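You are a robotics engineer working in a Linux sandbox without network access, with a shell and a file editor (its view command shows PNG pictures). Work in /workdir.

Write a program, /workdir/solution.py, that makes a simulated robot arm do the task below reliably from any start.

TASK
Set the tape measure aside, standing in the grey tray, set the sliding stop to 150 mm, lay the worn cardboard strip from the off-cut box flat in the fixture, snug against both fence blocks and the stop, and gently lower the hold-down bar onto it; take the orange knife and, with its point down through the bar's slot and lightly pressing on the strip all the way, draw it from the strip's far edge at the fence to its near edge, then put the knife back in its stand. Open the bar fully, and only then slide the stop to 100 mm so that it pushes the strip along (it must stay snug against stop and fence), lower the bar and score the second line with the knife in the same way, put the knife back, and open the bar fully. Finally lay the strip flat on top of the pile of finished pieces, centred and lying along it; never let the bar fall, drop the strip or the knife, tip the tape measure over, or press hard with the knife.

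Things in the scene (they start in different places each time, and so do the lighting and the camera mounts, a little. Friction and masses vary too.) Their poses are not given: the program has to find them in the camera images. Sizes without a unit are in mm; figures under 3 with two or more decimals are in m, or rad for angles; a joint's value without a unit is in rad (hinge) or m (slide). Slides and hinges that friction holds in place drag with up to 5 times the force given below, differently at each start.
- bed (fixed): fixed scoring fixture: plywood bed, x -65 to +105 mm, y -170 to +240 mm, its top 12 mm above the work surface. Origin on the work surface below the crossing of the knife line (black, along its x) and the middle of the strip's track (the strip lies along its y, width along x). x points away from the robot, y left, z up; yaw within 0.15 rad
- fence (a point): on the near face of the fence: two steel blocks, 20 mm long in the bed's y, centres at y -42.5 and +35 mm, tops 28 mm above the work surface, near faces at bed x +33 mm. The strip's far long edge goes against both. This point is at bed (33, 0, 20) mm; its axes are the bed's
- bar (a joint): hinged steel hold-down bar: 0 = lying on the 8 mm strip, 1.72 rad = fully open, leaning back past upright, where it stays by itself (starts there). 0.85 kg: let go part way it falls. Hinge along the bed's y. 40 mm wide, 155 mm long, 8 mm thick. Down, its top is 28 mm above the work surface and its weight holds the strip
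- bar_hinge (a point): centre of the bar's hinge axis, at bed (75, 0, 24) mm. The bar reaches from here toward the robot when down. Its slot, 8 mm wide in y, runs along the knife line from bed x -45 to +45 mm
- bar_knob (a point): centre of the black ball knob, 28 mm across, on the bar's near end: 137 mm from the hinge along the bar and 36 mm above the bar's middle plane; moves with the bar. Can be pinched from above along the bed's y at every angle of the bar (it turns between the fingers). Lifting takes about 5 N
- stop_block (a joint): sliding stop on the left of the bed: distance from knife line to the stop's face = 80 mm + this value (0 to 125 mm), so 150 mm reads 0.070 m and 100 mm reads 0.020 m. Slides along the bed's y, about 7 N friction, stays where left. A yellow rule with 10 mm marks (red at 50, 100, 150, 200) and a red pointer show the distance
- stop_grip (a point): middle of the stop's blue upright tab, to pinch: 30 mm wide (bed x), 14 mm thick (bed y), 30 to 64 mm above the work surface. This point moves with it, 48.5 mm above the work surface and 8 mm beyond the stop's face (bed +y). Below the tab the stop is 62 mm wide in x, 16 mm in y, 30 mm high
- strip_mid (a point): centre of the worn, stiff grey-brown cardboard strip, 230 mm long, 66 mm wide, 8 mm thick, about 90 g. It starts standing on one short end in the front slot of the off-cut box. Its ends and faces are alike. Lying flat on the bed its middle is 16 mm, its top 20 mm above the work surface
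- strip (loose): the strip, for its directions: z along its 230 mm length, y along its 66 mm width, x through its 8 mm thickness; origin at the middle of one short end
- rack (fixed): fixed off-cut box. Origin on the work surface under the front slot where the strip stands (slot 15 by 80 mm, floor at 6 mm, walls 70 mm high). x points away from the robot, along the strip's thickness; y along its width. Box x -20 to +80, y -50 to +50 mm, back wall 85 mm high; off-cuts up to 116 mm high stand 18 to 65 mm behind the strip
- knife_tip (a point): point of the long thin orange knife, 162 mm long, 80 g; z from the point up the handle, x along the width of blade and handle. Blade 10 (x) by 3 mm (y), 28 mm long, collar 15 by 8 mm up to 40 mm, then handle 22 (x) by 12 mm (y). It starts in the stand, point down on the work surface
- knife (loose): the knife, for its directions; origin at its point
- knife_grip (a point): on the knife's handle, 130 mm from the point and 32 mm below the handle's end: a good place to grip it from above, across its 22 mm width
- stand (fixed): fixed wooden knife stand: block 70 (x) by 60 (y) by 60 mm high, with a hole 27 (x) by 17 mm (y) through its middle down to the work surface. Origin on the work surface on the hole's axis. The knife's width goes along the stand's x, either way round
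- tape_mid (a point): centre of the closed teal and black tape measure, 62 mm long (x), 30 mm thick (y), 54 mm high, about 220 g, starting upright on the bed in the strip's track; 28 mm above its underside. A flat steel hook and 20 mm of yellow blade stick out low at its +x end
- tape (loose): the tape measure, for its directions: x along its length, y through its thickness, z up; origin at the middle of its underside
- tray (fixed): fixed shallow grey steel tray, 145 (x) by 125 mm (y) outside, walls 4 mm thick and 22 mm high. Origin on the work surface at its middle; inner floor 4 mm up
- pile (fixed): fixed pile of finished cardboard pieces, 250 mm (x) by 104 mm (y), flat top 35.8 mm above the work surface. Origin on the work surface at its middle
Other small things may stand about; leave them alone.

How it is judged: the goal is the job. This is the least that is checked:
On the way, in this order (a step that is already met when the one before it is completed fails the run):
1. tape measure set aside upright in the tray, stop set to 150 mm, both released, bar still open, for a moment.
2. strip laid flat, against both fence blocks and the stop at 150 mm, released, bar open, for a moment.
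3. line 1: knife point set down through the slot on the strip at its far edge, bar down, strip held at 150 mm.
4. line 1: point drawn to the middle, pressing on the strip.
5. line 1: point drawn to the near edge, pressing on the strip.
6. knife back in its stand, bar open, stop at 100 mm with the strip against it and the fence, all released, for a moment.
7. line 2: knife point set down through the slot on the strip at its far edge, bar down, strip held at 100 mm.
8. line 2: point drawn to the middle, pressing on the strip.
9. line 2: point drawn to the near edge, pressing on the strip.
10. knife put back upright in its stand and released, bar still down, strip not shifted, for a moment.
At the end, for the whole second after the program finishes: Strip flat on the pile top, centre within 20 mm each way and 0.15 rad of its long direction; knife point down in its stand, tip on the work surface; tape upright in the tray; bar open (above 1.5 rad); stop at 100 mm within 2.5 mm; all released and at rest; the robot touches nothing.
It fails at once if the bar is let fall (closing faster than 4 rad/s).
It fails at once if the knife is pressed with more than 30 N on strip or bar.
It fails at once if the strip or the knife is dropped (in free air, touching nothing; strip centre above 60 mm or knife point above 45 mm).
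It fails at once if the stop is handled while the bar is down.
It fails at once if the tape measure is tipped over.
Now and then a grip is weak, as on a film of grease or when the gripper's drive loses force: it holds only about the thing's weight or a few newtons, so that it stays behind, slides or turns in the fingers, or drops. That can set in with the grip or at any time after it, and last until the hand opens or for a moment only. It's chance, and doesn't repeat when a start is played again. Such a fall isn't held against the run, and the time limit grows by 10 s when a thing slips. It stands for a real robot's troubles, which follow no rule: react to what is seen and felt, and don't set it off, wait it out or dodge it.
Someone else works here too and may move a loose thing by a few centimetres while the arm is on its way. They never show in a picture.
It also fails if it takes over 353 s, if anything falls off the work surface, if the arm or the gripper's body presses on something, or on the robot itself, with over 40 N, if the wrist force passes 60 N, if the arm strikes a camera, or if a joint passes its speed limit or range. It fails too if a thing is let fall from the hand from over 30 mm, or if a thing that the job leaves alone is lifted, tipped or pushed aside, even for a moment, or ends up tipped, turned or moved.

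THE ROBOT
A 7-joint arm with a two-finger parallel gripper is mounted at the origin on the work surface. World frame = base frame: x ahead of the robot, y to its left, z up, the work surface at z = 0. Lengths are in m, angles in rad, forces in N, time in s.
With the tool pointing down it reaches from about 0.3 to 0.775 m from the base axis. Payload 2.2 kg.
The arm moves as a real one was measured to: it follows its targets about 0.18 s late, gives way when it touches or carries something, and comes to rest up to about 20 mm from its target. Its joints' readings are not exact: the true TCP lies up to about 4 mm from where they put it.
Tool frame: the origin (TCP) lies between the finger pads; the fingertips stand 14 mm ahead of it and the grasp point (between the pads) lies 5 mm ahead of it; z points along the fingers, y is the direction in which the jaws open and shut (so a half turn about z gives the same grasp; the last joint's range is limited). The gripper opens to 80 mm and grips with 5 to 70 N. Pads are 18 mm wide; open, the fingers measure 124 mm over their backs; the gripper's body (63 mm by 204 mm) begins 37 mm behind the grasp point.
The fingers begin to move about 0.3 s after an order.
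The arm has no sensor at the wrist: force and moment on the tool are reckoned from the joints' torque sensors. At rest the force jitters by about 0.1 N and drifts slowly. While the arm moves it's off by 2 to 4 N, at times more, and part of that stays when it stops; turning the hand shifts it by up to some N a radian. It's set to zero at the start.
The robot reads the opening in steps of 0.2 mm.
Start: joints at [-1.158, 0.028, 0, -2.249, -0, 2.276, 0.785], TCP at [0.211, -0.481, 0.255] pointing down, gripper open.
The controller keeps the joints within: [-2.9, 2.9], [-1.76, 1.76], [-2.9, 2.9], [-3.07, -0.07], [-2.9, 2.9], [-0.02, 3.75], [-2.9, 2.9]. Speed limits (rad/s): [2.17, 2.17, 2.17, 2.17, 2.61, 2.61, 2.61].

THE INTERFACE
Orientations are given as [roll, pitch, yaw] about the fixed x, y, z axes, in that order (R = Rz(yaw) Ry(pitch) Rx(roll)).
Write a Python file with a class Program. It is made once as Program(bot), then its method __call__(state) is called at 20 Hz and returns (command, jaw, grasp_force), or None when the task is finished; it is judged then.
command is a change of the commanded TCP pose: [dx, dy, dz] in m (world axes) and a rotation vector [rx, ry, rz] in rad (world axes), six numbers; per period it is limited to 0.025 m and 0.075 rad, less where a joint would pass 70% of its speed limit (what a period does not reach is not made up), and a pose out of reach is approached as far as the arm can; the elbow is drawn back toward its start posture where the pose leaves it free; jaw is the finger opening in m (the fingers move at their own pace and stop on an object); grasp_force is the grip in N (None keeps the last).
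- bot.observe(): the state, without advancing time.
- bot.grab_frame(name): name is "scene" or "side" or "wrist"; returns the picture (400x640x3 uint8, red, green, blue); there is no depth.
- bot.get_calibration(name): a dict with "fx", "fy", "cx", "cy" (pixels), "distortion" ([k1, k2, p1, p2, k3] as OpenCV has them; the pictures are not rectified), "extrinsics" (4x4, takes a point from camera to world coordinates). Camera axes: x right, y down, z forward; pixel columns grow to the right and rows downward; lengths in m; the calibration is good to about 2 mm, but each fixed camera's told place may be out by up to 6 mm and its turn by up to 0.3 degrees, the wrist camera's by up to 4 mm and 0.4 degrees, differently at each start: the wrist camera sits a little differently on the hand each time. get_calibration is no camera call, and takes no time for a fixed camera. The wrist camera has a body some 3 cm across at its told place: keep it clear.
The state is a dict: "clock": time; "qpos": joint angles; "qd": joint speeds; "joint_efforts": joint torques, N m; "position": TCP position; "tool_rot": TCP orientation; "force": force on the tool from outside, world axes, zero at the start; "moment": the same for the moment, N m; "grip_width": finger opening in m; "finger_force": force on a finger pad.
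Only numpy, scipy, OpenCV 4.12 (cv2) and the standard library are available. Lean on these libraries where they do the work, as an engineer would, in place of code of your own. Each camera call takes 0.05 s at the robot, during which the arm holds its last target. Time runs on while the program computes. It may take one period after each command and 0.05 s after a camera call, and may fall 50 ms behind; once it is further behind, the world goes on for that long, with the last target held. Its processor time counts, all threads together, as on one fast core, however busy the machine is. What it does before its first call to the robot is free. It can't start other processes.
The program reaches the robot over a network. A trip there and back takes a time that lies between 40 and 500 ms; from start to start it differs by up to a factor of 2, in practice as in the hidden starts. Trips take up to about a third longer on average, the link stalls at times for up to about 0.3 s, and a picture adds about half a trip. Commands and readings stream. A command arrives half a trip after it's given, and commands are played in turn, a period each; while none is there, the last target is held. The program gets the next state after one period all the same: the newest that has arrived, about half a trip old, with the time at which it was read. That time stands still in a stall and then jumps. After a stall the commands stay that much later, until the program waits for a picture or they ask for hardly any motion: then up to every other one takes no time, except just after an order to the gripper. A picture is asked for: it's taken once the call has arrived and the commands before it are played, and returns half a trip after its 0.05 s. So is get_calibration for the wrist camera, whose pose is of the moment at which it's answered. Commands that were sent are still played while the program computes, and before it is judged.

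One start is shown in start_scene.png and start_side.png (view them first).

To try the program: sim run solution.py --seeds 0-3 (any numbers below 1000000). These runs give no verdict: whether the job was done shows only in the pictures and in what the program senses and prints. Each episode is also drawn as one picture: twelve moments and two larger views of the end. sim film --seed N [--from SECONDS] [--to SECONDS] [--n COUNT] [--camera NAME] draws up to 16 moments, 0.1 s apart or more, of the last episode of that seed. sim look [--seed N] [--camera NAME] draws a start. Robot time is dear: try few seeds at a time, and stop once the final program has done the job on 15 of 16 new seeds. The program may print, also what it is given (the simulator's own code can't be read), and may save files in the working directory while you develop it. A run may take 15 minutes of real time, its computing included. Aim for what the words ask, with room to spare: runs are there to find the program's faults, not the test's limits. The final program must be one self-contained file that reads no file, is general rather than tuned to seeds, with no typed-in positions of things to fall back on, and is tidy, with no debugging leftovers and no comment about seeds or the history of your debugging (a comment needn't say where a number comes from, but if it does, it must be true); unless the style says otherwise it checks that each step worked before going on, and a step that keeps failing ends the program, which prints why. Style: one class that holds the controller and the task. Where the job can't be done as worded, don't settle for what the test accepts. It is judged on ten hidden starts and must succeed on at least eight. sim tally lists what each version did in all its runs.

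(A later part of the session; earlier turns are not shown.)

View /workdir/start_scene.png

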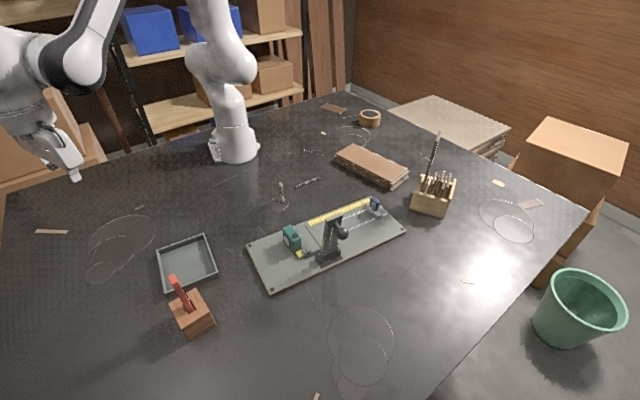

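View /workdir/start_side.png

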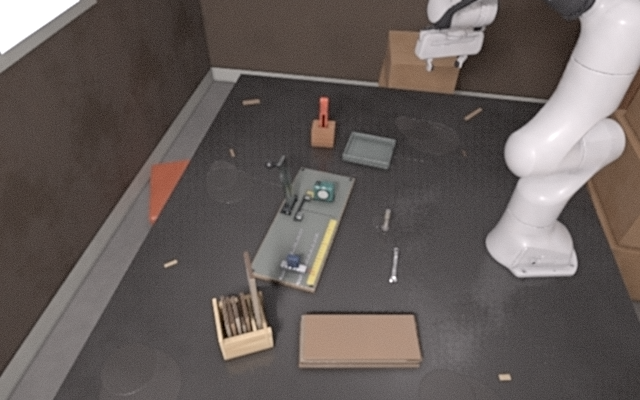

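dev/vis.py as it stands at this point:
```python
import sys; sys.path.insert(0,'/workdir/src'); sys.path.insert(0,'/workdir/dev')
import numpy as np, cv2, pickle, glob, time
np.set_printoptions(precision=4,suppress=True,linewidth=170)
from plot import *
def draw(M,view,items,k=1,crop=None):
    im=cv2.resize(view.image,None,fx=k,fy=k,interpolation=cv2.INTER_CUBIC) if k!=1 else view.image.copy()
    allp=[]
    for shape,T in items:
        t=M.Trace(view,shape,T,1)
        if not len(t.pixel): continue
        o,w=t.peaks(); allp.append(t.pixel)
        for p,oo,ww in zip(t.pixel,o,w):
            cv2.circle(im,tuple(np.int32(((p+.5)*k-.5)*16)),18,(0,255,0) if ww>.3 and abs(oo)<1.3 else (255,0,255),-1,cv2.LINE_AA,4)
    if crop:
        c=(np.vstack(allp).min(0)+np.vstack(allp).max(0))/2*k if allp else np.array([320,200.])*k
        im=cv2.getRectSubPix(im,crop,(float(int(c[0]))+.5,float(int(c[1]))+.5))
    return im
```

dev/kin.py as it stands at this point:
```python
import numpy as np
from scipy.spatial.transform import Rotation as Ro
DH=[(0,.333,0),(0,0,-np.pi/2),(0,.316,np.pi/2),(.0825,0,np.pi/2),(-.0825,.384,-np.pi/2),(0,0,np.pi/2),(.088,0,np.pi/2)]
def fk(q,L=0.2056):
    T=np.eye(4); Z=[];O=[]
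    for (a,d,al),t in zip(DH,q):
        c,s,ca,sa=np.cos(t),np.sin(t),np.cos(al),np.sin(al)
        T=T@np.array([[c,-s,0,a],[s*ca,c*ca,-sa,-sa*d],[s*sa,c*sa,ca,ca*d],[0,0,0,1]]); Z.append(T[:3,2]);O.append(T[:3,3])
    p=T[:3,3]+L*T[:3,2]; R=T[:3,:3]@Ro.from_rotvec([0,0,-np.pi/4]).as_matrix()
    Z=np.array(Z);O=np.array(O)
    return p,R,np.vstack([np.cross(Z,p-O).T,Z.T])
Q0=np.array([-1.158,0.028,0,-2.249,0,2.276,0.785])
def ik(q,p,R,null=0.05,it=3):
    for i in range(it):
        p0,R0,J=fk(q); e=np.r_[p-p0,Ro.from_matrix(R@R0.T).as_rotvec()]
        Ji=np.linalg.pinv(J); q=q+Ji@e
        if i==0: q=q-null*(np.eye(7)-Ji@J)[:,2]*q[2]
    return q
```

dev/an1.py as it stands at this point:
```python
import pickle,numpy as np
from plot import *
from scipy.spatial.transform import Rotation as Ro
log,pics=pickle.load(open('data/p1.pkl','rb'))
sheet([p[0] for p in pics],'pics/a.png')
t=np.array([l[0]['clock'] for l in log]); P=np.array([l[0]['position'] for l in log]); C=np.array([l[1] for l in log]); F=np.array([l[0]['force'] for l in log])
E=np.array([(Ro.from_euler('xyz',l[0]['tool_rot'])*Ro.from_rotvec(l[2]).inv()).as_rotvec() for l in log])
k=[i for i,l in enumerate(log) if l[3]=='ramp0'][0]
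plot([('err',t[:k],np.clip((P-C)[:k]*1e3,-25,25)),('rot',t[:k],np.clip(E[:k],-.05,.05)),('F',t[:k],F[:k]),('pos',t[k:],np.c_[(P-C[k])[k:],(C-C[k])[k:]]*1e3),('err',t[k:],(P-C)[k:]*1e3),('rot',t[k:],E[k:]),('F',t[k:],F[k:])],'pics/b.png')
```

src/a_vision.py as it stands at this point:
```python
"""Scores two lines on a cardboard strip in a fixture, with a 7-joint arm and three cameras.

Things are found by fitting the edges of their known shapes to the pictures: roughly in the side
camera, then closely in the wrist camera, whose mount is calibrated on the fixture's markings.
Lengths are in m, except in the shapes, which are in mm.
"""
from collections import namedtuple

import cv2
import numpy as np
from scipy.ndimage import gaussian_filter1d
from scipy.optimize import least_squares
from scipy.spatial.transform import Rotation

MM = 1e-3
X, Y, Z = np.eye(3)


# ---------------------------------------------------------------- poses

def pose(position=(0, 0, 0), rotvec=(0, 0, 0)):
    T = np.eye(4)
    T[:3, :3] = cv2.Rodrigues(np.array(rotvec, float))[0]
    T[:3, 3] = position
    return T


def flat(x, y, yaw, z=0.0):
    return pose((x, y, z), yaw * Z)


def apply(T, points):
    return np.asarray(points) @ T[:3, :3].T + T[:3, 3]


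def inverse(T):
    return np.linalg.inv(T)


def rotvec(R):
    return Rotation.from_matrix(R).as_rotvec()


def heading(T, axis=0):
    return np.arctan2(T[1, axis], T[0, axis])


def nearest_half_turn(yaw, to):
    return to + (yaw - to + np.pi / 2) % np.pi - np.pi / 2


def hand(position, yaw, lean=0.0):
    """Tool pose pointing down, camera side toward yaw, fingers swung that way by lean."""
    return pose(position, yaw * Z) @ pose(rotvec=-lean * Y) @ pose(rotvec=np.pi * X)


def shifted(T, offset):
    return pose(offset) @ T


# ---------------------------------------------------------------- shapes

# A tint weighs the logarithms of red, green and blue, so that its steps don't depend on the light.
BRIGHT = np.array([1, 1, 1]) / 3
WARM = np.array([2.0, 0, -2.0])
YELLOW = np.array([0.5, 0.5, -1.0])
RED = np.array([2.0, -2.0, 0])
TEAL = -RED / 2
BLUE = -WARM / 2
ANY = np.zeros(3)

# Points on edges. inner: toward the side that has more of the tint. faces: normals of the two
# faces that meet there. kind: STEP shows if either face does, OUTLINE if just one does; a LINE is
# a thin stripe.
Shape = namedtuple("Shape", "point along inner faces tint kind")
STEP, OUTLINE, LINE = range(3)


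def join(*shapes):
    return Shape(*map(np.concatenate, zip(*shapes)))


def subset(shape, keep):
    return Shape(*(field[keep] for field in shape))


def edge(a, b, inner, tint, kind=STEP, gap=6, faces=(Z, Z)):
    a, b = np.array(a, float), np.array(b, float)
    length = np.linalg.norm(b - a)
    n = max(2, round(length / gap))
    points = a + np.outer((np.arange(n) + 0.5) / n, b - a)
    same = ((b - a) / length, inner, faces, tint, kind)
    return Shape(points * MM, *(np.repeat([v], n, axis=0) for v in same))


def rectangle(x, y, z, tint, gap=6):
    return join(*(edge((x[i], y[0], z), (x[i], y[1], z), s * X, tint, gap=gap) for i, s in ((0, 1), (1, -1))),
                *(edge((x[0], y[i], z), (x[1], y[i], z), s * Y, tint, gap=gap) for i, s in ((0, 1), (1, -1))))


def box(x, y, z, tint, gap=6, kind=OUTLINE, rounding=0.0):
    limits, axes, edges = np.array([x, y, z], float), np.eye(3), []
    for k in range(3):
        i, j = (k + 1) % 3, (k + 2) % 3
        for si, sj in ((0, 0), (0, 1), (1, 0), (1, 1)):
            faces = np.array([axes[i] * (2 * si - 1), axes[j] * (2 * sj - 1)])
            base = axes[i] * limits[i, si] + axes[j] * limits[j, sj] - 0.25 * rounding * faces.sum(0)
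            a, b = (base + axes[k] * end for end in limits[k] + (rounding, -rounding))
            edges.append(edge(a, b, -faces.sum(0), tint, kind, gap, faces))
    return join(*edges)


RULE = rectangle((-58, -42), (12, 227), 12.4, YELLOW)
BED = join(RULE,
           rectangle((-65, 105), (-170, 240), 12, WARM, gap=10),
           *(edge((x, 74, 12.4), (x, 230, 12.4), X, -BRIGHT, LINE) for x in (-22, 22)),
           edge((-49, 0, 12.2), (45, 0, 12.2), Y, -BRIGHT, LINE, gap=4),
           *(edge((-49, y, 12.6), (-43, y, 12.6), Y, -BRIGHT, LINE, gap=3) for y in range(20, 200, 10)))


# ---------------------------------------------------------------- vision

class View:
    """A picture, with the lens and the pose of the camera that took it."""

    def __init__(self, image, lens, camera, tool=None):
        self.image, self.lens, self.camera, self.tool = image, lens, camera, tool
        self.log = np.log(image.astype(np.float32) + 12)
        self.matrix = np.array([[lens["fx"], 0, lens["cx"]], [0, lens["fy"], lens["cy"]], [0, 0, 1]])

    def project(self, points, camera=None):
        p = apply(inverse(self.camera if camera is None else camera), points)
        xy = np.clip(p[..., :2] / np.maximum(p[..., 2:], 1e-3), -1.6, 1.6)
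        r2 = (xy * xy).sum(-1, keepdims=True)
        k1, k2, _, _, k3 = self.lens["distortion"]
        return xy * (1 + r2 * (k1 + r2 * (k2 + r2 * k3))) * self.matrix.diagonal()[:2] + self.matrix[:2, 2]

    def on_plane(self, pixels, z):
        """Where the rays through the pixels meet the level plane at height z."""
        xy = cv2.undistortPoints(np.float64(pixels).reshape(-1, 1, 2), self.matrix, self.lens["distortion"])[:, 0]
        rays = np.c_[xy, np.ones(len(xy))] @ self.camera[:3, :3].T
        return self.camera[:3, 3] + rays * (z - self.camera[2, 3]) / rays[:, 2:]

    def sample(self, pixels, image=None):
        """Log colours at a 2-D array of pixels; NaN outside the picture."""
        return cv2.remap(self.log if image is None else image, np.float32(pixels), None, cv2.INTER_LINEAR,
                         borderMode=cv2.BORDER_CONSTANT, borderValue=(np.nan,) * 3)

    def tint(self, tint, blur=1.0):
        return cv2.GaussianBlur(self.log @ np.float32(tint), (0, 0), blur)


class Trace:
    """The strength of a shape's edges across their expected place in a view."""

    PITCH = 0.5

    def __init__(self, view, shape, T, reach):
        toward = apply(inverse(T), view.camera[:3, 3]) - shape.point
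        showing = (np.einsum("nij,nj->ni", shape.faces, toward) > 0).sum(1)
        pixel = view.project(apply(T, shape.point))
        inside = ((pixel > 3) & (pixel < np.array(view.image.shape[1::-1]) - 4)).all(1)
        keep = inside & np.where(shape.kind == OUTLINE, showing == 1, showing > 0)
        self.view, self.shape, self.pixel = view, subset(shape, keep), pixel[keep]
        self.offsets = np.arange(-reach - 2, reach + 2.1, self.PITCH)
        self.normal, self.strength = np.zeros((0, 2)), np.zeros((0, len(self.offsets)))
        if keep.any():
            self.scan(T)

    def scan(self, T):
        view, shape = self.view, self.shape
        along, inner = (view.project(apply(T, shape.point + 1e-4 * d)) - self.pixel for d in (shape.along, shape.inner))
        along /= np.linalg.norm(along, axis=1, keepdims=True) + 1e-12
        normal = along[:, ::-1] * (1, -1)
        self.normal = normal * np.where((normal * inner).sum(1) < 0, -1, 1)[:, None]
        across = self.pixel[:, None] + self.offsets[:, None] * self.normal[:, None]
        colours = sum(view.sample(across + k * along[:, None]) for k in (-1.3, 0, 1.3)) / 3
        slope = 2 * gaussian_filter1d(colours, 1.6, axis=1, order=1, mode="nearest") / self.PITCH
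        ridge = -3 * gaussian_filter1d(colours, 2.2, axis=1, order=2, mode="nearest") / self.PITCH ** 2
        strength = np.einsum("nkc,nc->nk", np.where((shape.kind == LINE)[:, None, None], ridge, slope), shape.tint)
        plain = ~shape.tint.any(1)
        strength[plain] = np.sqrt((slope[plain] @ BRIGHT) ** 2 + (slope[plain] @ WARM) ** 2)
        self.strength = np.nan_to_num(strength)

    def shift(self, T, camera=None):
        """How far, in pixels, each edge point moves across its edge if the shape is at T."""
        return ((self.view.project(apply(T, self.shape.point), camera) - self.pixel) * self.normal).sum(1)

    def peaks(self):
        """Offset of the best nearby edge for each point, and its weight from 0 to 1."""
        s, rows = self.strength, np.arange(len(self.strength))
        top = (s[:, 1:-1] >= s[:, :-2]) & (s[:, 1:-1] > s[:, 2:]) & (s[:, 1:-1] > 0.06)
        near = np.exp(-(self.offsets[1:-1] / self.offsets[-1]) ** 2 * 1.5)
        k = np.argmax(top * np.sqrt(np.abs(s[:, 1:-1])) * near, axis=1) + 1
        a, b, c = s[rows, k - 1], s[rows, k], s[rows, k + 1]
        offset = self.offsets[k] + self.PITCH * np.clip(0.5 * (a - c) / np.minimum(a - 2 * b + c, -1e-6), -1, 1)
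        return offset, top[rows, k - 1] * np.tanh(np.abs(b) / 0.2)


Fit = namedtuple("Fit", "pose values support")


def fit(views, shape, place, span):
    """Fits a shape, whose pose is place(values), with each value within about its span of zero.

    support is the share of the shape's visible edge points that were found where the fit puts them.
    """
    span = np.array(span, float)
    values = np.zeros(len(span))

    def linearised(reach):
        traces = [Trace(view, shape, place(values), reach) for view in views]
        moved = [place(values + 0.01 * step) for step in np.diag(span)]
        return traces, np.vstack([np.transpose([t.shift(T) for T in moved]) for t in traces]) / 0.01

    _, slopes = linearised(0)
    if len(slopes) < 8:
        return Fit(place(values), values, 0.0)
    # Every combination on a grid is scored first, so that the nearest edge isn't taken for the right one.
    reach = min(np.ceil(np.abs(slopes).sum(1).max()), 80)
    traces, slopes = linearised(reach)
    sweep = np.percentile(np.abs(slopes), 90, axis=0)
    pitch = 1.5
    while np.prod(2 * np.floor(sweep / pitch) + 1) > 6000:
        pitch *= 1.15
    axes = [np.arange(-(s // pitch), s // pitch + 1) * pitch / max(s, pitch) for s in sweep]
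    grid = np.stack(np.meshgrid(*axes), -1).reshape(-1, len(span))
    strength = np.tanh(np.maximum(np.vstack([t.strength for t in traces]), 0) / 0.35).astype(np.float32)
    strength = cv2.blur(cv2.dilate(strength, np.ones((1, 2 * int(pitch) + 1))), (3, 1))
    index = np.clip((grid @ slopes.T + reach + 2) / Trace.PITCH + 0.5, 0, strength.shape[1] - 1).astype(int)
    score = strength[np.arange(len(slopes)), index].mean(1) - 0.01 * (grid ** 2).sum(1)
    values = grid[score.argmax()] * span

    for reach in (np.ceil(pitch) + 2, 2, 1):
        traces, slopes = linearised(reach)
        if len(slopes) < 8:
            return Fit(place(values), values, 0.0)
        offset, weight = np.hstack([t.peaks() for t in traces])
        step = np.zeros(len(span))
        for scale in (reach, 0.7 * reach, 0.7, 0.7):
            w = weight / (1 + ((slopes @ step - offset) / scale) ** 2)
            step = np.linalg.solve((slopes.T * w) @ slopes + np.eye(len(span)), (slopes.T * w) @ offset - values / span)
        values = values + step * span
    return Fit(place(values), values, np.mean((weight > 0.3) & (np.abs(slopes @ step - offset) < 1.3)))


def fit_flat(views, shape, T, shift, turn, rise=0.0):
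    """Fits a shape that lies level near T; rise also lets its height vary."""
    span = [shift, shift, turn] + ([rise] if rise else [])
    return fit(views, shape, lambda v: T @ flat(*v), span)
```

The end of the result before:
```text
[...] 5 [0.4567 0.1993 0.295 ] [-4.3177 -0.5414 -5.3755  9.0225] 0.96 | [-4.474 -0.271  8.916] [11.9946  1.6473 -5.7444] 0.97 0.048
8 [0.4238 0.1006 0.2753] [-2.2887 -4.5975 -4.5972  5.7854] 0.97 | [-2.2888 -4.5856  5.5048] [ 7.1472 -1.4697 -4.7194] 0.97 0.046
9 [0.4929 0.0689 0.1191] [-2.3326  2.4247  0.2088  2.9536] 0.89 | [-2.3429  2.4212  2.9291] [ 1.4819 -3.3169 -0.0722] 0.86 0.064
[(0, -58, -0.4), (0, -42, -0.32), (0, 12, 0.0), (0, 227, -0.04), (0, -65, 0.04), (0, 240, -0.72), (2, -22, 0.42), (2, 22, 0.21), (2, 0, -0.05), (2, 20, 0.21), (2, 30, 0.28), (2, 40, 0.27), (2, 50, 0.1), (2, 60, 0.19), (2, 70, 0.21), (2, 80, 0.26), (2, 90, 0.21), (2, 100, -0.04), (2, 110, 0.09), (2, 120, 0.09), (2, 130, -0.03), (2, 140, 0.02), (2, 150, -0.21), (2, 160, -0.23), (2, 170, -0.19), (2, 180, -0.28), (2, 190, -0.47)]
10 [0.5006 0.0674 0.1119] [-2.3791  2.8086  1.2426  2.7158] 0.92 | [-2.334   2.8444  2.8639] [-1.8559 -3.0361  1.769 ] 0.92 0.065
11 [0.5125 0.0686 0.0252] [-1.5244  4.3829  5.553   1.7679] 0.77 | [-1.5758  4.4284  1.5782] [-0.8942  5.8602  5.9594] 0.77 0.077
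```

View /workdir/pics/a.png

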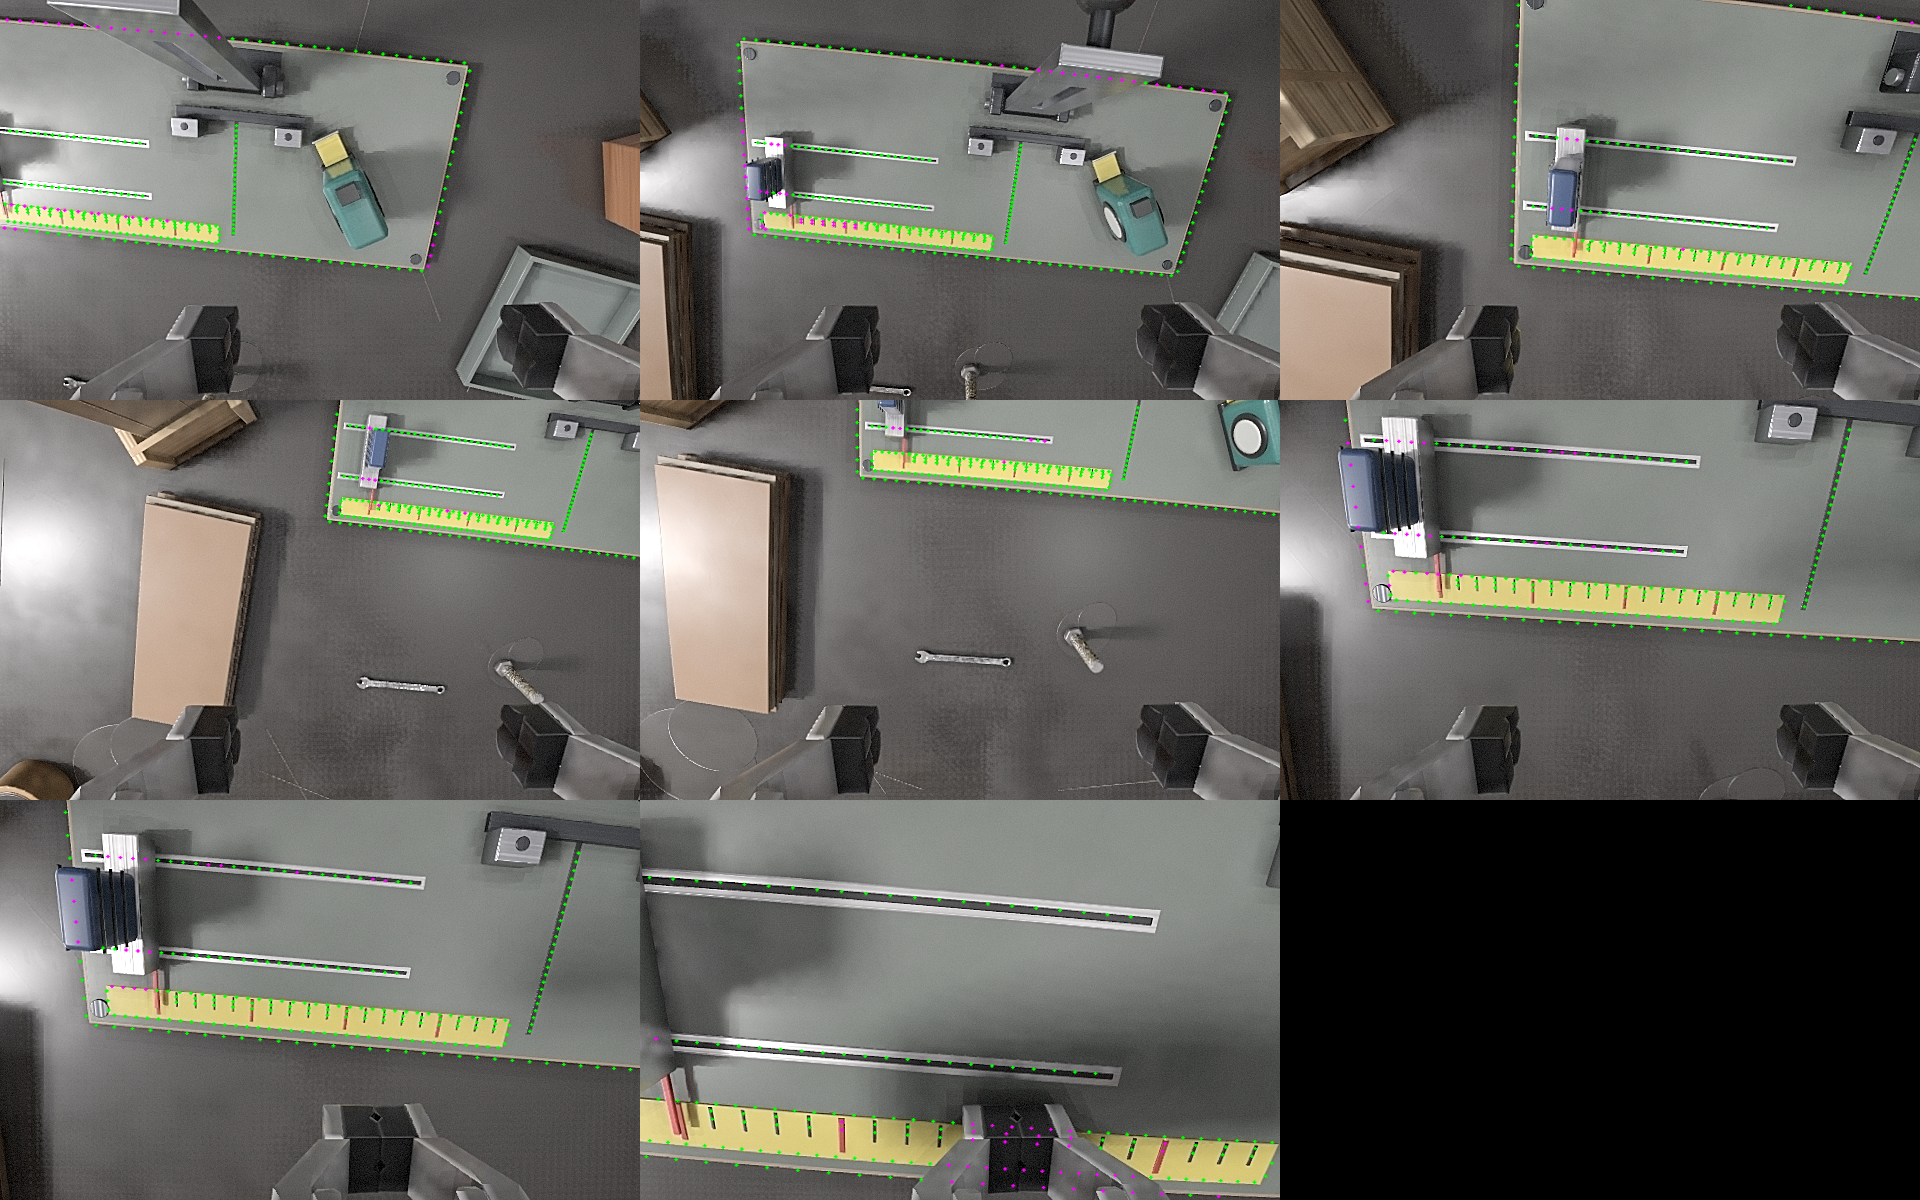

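```bash
cd /workdir; sed -i 's/rectangle((-65, 105), (-170, 240), 12, WARM, gap=10)/rectangle((-63, 103), (-168, 238), 12.2, -WARM, gap=10)/' src/a_vision.py
cat > dev/an5.py <<'E'
from vis import *
import a_vision as M
from a_vision import *
from kin import fk
log,pics=pickle.load(open('data/p1.pkl','rb'))
B=flat(.5449,-.039,-.083); obs=[]
for k in (0,1,2,3,4,5,6,7,8,9,10,11):
    im,c,_,st=pics[k]; v=View(im,c,c['extrinsics'])
    f=fit_flat([v],BED,B,.008,.01,.005)
    g=fit([v],BED,lambda x:f.pose@pose(x[:3],x[3:]),[.002]*3+[.01]*3)
    if k in(0,1): continue
    tr=Trace(v,BED,g.pose,2); o,w=tr.peaks(); ok=w>.4
    T=np.eye(4);T[:3,3],T[:3,:3],_=fk(st['qpos']); mount=inverse(T)@c['extrinsics']
    obs.append((v,st['qpos'],subset(tr.shape,ok),(tr.pixel+o[:,None]*tr.normal)[ok],tr.normal[ok],k,mount))
keyf=lambda sh:[(int(kk),tuple(np.int32(np.abs(i))),round(float(p@np.abs(i))*1e3)) for p,i,kk in zip(sh.point,sh.inner,sh.kind)]
keys=[q for q in dict.fromkeys(keyf(BED)) if not(q[0]==2 and q[1][1])]
idx=[np.array([keys.index(q) if q in keys else -1 for q in keyf(o[2])]) for o in obs]
def run(name,lens,joint,perview):
    def res(x,show=False):
        out=[]
        bed=B@flat(*x[:3],x[3]); d=np.r_[x[21:21+len(keys)],0]; pv=x[21+len(keys):].reshape(-1,6)
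        for n,(v,q,sh,px,nr,k,mount) in enumerate(obs):
            T=np.eye(4);T[:3,3],T[:3,:3],_=fk(q+x[14:21]*joint)
            cam=T@pose(pv[n,:3]*perview,pv[n,3:]*perview)@mount@pose(x[4:7],x[7:10])
            P=apply(inverse(cam)@bed,sh.point+np.abs(sh.inner)*d[idx[n]][:,None]); xy=P[:,:2]/P[:,2:]
            L=x[10:14]*lens
            uv=xy*(1+(v.lens['distortion'][0]+L[3])*(xy**2).sum(1,keepdims=True))*v.lens['fx']*(1+L[0])+[v.lens['cx']+L[1]*350,v.lens['cy']+L[2]*350]
            out.append(((uv-px)*nr).sum(1))
        if show: return [round(float(np.median(np.abs(o))*1.48),2) for o in out]
        return np.r_[np.concatenate(out),x[4:7]/.004,x[7:10]/.007,x[10:14]/.03,x[14:21]/.003,x[21:21+len(keys)]/.002,(pv/np.r_[[.003]*3,[.006]*3]).ravel()]
    r=least_squares(res,np.zeros(21+len(keys)+6*len(obs)),loss='soft_l1',f_scale=.4,x_scale=1e-3,max_nfev=25);x=r.x
    print(name,round(r.cost,1),res(x,True));print(' bed',x[:4]*1e3,'mount',x[4:10]*1e3,'lens',x[10:14],'\n joints',x[14:21]*1e3)
    print([(q[0],q[2],round(float(a)*1e3,2)) for q,a in zip(keys,x[21:])])
    if perview: print(x[21+len(keys):].reshape(-1,6)*1e3)
run('mount',0,0,0);run('lens',1,0,0);run('joint',0,1,0);run('lens+joint',1,1,0);run('pv',1,0,1)
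E
python3 dev/an5.py
```

```text
mount 626.5 [0.71, 1.53, 1.24, 1.03, 1.16, 1.49, 2.03, 0.86, 1.03, 2.22]
 bed [ 3.3119  2.2284 26.7277 12.3329] mount [  4.4389  -0.8108 -11.8143  -3.4353 -13.4127 -25.3507] lens [ 0.  0. -0.  0.] 
 joints [-0. -0.  0.  0. -0. -0. -0.]
[(0, -58, 1.51), (0, -42, 1.96), (0, 12, 0.2), (0, 227, 1.59), (0, -63, 1.47), (0, 103, 2.69), (0, -168, -2.67), (0, 238, 0.06), (2, -22, 1.68), (2, 22, 2.0)]
lens 525.5 [0.85, 1.03, 1.17, 0.79, 1.93, 1.19, 1.32, 0.94, 0.96, 1.54]
 bed [ 3.5199  3.1184 26.6859  8.6912] mount [  4.4187  -0.7439  -8.397   -6.5059   0.8619 -25.0437] lens [0.0029 0.0209 0.0043 0.0029] 
 joints [ 0.  0. -0.  0. -0. -0.  0.]
[(0, -58, 0.2), (0, -42, 0.58), (0, 12, -0.25), (0, 227, 1.13), (0, -63, 0.09), (0, 103, 0.96), (0, -168, -2.15), (0, 238, -0.29), (2, -22, 0.26), (2, 22, 0.43)]
joint 368.5 [0.51, 0.59, 0.88, 0.53, 1.04, 1.13, 0.6, 1.28, 0.5, 0.47]
 bed [ 0.2634 14.1156 37.6704 17.8151] mount [-11.2264   3.4006 -17.3443   3.7488  21.0315 -45.3078] lens [ 0.  0.  0. -0.] 
 joints [-0.0519 -2.4366  3.4304 -9.5008 24.6709  1.7103 -1.4614]
[(0, -58, -0.12), (0, -42, 0.18), (0, 12, -0.29), (0, 227, 0.87), (0, -63, 0.1), (0, 103, 1.26), (0, -168, -0.47), (0, 238, -0.43), (2, -22, 0.0), (2, 22, 0.02)]
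lens+joint 350.5 [0.59, 0.67, 0.75, 0.4, 0.7, 1.05, 0.31, 1.08, 0.38, 0.41]
 bed [ 0.6663 10.7368 32.296   9.1931] mount [-10.6853  -2.5145 -12.3354   8.4863  18.0383 -43.7319] lens [ 0.0003 -0.0026 -0.0176 -0.0022] 
 joints [ -0.      -0.163   -0.4611 -17.3739  22.2464  14.5015  -0.8243]
[(0, -58, -0.27), (0, -42, 0.08), (0, 12, -0.28), (0, 227, 0.89), (0, -63, -0.09), (0, 103, 1.6), (0, -168, -0.23), (0, 238, -0.36), (2, -22, -0.02), (2, 22, 0.2)]
pv 222.4 [0.4, 0.57, 0.54, 0.35, 0.3, 0.5, 0.35, 0.26, 0.48, 0.33]
 bed [ 0.264  -0.4059 11.2772  1.2827] mount [ -0.5177  -0.2253  -0.2937  -2.2334  -0.3771 -11.1392] lens [ 0.0072 -0.0098  0.0026 -0.0021] 
 joints [-0. -0. -0. -0.  0. -0.  0.]
[(0, -58, -0.23), (0, -42, 0.04), (0, 12, -0.4), (0, 227, 0.81), (0, -63, -0.06), (0, 103, 0.62), (0, -168, -1.74), (0, 238, 0.19), (2, -22, -0.13), (2, 22, -0.21)]
[[ -1.2185  -1.1493  -2.0409   2.5208  -5.1002   1.0503]
 [ -0.8373  -2.476    0.0255  -2.5883  -2.7419   0.6651]
 [ -0.6952   1.3186   0.2628  -1.3537  12.7164  -3.9685]
 [  0.7183  -4.1536   7.6964 -12.5289  -0.3158  -5.2072]
 [ -3.7043   1.3266   5.0849   1.2479   8.2463  -4.122 ]
 [  1.0098  -5.1696  -3.8691   7.8939   2.9941  -2.5078]
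 [  0.8993  -5.4975   2.2681  -4.9834  -0.6169  -4.2598]
 [  1.7291   3.2153  -1.116    9.8499 -14.8575   6.0836]
 [  0.0609   3.1404  -1.2464   6.1955   1.7561   6.9783]
 [  0.3069   4.2292   0.1017  -1.9021  -3.6705   5.0238]]
```

```bash
cd /workdir; cat > dev/ctl0.py <<'E'
LINKS = ((0, .333, 0), (0, 0, -1), (0, .316, 1), (.0825, 0, 1), (-.0825, .384, -1), (0, 0, 1), (.088, .107, 1))
HAND = pose((0, 0, .0986), -np.pi / 4 * Z)
JOINT_SPRING = np.diag([40., 30, 50, 25, 35, 25, 10])
FLANGE_SPRING = np.diag([750., 750, 750, 15, 15, 15])
FRICTION = np.array([.9, 1.3, .8, 1.2, .9, .45, .42])
PLAY = np.array([4, 4, 4, 6, 15, 10, 20]) * 1e-4
SAG=3.4
def kinematics(q):
    T, axes, origins = np.eye(4), [], []
    for (a, d, twist), angle in zip(LINKS, q):
        c, s, ct = np.cos(angle), np.sin(angle), 1 - abs(twist)
        T = T @ np.array([[c, -s, 0, a], [s * ct, c * ct, -twist, -twist * d], [s * twist, c * twist, ct, ct * d], [0, 0, 0, 1]])
        axes.append(T[:3, 2]); origins.append(T[:3, 3])
    tool, axes = T @ HAND, np.array(axes)
    J, flange = (np.vstack([np.cross(axes, F[:3, 3] - np.array(origins)).T, axes.T]) for F in (tool, T))
    return tool, J, JOINT_SPRING + flange.T @ FLANGE_SPRING @ flange
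def twist(A, B): return np.r_[B[:3, 3] - A[:3, 3], rotvec(B[:3, :3] @ A[:3, :3].T)]
def moved(T, d):
    out = pose(rotvec=d[3:]) @ T; out[:3, 3] = T[:3, 3] + d[:3]; return out
class Program:
    def __init__(s,bot):
        s.bot=bot; s.state=bot.observe(); s.log=[]; s.pics=[]; s.jaw=0.08
        s.ref=s.sent=s.tool(); s.q=s.state['qpos'].copy(); s.slack=np.zeros(7); s.trim=np.zeros(6); s.g=s.run()
    def tool(s):
        return pose(s.state['position'],Rotation.from_euler('xyz',s.state['tool_rot']).as_rotvec())
    def __call__(s,st):
        s.state=st
        c=next(s.g,None)
        s.log.append((st,s.ref,s.sent,s.slack.copy(),s.trim.copy(),s.q.copy()))
        if c is None: pickle.dump((s.log,s.pics),open('/workdir/data/p2_%d.pkl'%len(glob.glob('/workdir/data/p2_*')),'wb'))
        return c
    def tick(s):
        aim=moved(s.ref,s.trim)
        T,J,K=kinematics(s.q); Ji=np.linalg.pinv(J)
        dq=Ji@twist(T,aim)-0.033*s.q[2]*(np.eye(7)-Ji@J)[2]
        s.q=s.q+dq; s.slack=np.clip(s.slack+dq/PLAY,-1,1)
        lead=J@np.linalg.solve(K,FRICTION*s.slack+J[2]*SAG)
        d=twist(s.sent,moved(aim,lead))
        d/=max(1,np.linalg.norm(d[:3])/.024,np.linalg.norm(d[3:])/.07)
        s.sent=moved(s.sent,d)
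        return d,s.jaw,40
    def move(s,T,speed=.3):
        A=s.ref; d=twist(A,T); dist=np.linalg.norm(d[:3])
        n=int(20*max(dist/speed*1.57,np.linalg.norm(d[3:])*1.57/1.2,2.2*dist**.5))+1
        for i in range(1,n+1):
            s.ref=moved(A,d*(1-np.cos(np.pi*i/n))/2); yield s.tick()
    def wait(s,T):
        for i in range(round(T*20)): yield s.tick()
    def sync(s):
        s.bot.get_calibration('wrist'); s.state=s.bot.observe()
    def pic(s):
        im=s.bot.grab_frame('wrist'); st=s.bot.observe(); c=s.bot.get_calibration('wrist'); s.pics.append((im,c,st,s.bot.observe(),len(s.log)))
    def settle(s,n):
        out=[]
        for i in range(n):
            yield from s.wait(.45); s.sync(); e=twist(s.tool(),s.ref); out.append(np.round(e*1e3,1))
            if i<n-1:
                s.trim[:3]+=e[:3]
        print(round(s.state['clock'],1),out[0],*[o[:3] for o in out[1:]])
    def run(s):
        np.set_printoptions(suppress=True,linewidth=200)
        h=np.pi/2
        for p,y,l in [((.45,-.3,.27),0,0),((.54,0,.25),0,0),((.54,.03,.25),0,0),((.54,0,.25),0,0),((.54,0,.25),.3,0),((.54,0,.25),0,0),((.54,0,.25),-.3,0),((.54,0,.25),0,0),
             ((.57,0,.25),0,0),((.54,0,.25),0,0),((.51,0,.25),0,0),((.54,0,.25),0,0),((.54,.03,.25),h,0),((.54,.03,.25),-h,0),((.54,.03,.35),-h,0),((.50,.06,.25),-h,.35),((.52,.06,.25),0,.35),((.6,.08,.25),0,-.25),((.52,.08,.25),h,.35),
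             ((.5,.09,.14),h,0),((.5,.09,.14),0,0),((.5,.09,.14),-h,0),((.5,.09,.1),0,0),((.5,.09,.25),0,0),((.54,-.12,.25),0,0),((.54,.2,.3),0,0)]:
            s.trim*=0
            yield from s.move(hand(p,y,l)); yield from s.settle(3); s.pic()
E
(cat src/a_vision.py; echo "import pickle,glob"; cat dev/ctl0.py) > dev/probe2.py; sim run dev/probe2.py --seeds 0
```

```text
seed 0: ran (82.25 s, 0.09 s of it while the program computed)
  peaks (forces smoothed over 0.04 s; joint_speed as a share of its limit): {'wrist_N': 2.17, 'joint_speed': 0.66}
  printed:
    3.2 [-0.3 -0.3  0.3  4.9  7.5  3.7] [-0.   0.1  0.4] [-0.1  0.   0.4]
    6.7 [ 1.4  1.   0.2  1.9  4.2 -2. ] [-0.  -0.4 -0.5] [ 0.1 -0.2 -0.2]
    9.0 [ 0.5  0.6  0.2  0.7  6.6 -1.7] [0.1 0.  0. ] [ 0.  -0.1  0.1]
    11.3 [-1.2  0.1  0.1  0.8  8.8  3.4] [-0.7  0.1  0.8] [-0.3 -0.   0.1]
    13.6 [-0.1  0.5  0.4  1.2  9.2  4.9] [-0.1 -0.3  0.4] [-0.1 -0.   0.4]
    15.8 [-0.1  1.   0.5 -0.3  9.  -5.1] [-0.1 -0.2  0.5] [-0.1  0.1  0.5]
    18.1 [-0.1  0.9  0.5  0.6  9.  -4.4] [-0.1 -0.9  0.5] [-0.1  1.8  0.5]
    20.4 [-0.1  1.8  0.5  0.9  8.8  7.8] [-0.1  0.2  0.5] [-0.1  0.2  0.5]
    22.6 [-0.8  0.2  2.1  0.5  7.4  3. ] [-1.3  0.2 -0.4] [-0.2  0.2 -0.7]
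    25.0 [-1.3  0.2 -0.4  0.8  9.9  2.9] [-0.4  0.2  1.1] [-0.4  0.2  0.7]
    27.3 [-1.2  0.1 -0.5  0.3  9.9  3.3] [-0.3  0.1  0.9] [-0.3  0.1  0.9]
    29.8 [-1.   0.1  1.7 -0.1  7.2  3.3] [-1.3  0.1 -0.5] [ 0.2  0.1 -0.3]
    33.9 [-0.4  0.8  0.8 -4.1  8.7  5. ] [-0.1 -0.5  0.9] [ 0.3 -0.2  1.1]
    40.1 [-0.1  0.9  1.   1.6  5.8 -3. ] [0.6 0.9 1. ] [-0.   0.1 -0.3]
    42.6 [ 0.6  0.9 -2.6  4.4  5.2 -7. ] [-0.9 -0.   3.4] [-1.2 -0.2  2.4]
    45.3 [ 0.1 -0.5  4.4  6.6 -4.1 -4.5] [-0.7  0.6 -1.3] [-0.7  0.4 -1.4]
    49.3 [-2.1  0.5 -0.2 -2.  10.6  2.7] [ 0.1 -0.3  0.6] [ 0.2 -0.5  0.6]
    52.0 [-0.9  0.1  4.   6.1 11.1  4.5] [-0.7 -0.1 -1.8] [ 0.6  0.7 -0.4]
    56.1 [-1.5 -0.4  1.2 -8.3  5.9  7.1] [-0.2  0.5 -0.2] [0.3 0.3 0. ]
    58.8 [  1.5   0.7   5.1 -11.2   3.    1.1] [-1.6  0.3 -2.9] [-0.6  0.  -2. ]
    62.7 [-0.6  1.3 -1.   0.6 13.1 -5.5] [0.4 1.2 0.2] [ 1.  -1.6  0.6]
    66.8 [ 3.1  1.8  1.1 10.9  4.1 -5.4] [-0.4 -0.9 -1.5] [-0.6  0.8 -0.7]
    70.8 [ 1.2  0.5 -0.4  2.6 11.8  7.2] [ 0.9  0.5 -0.4] [ 0.2 -0.2 -0.1]
    73.6 [ 0.4  0.5 -4.   0.4 18.7  4.3] [-0.2  0.1  4.2] [-0.8 -0.2  2.7]
    76.7 [ 0.4  1.2  1.1  1.3 15.2  2.7] [-0.3 -0.7  0.8] [-0.3  0.3  0.3]
    80.6 [ 0.6  1.6  0.9  1.9 15.7 -3.7] [-0.1 -0.2 -0. ] [ 0.  -0.4  0.1]
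seed 0 drawn, picture: /workdir/pics/film_18_0.png
1 run
```

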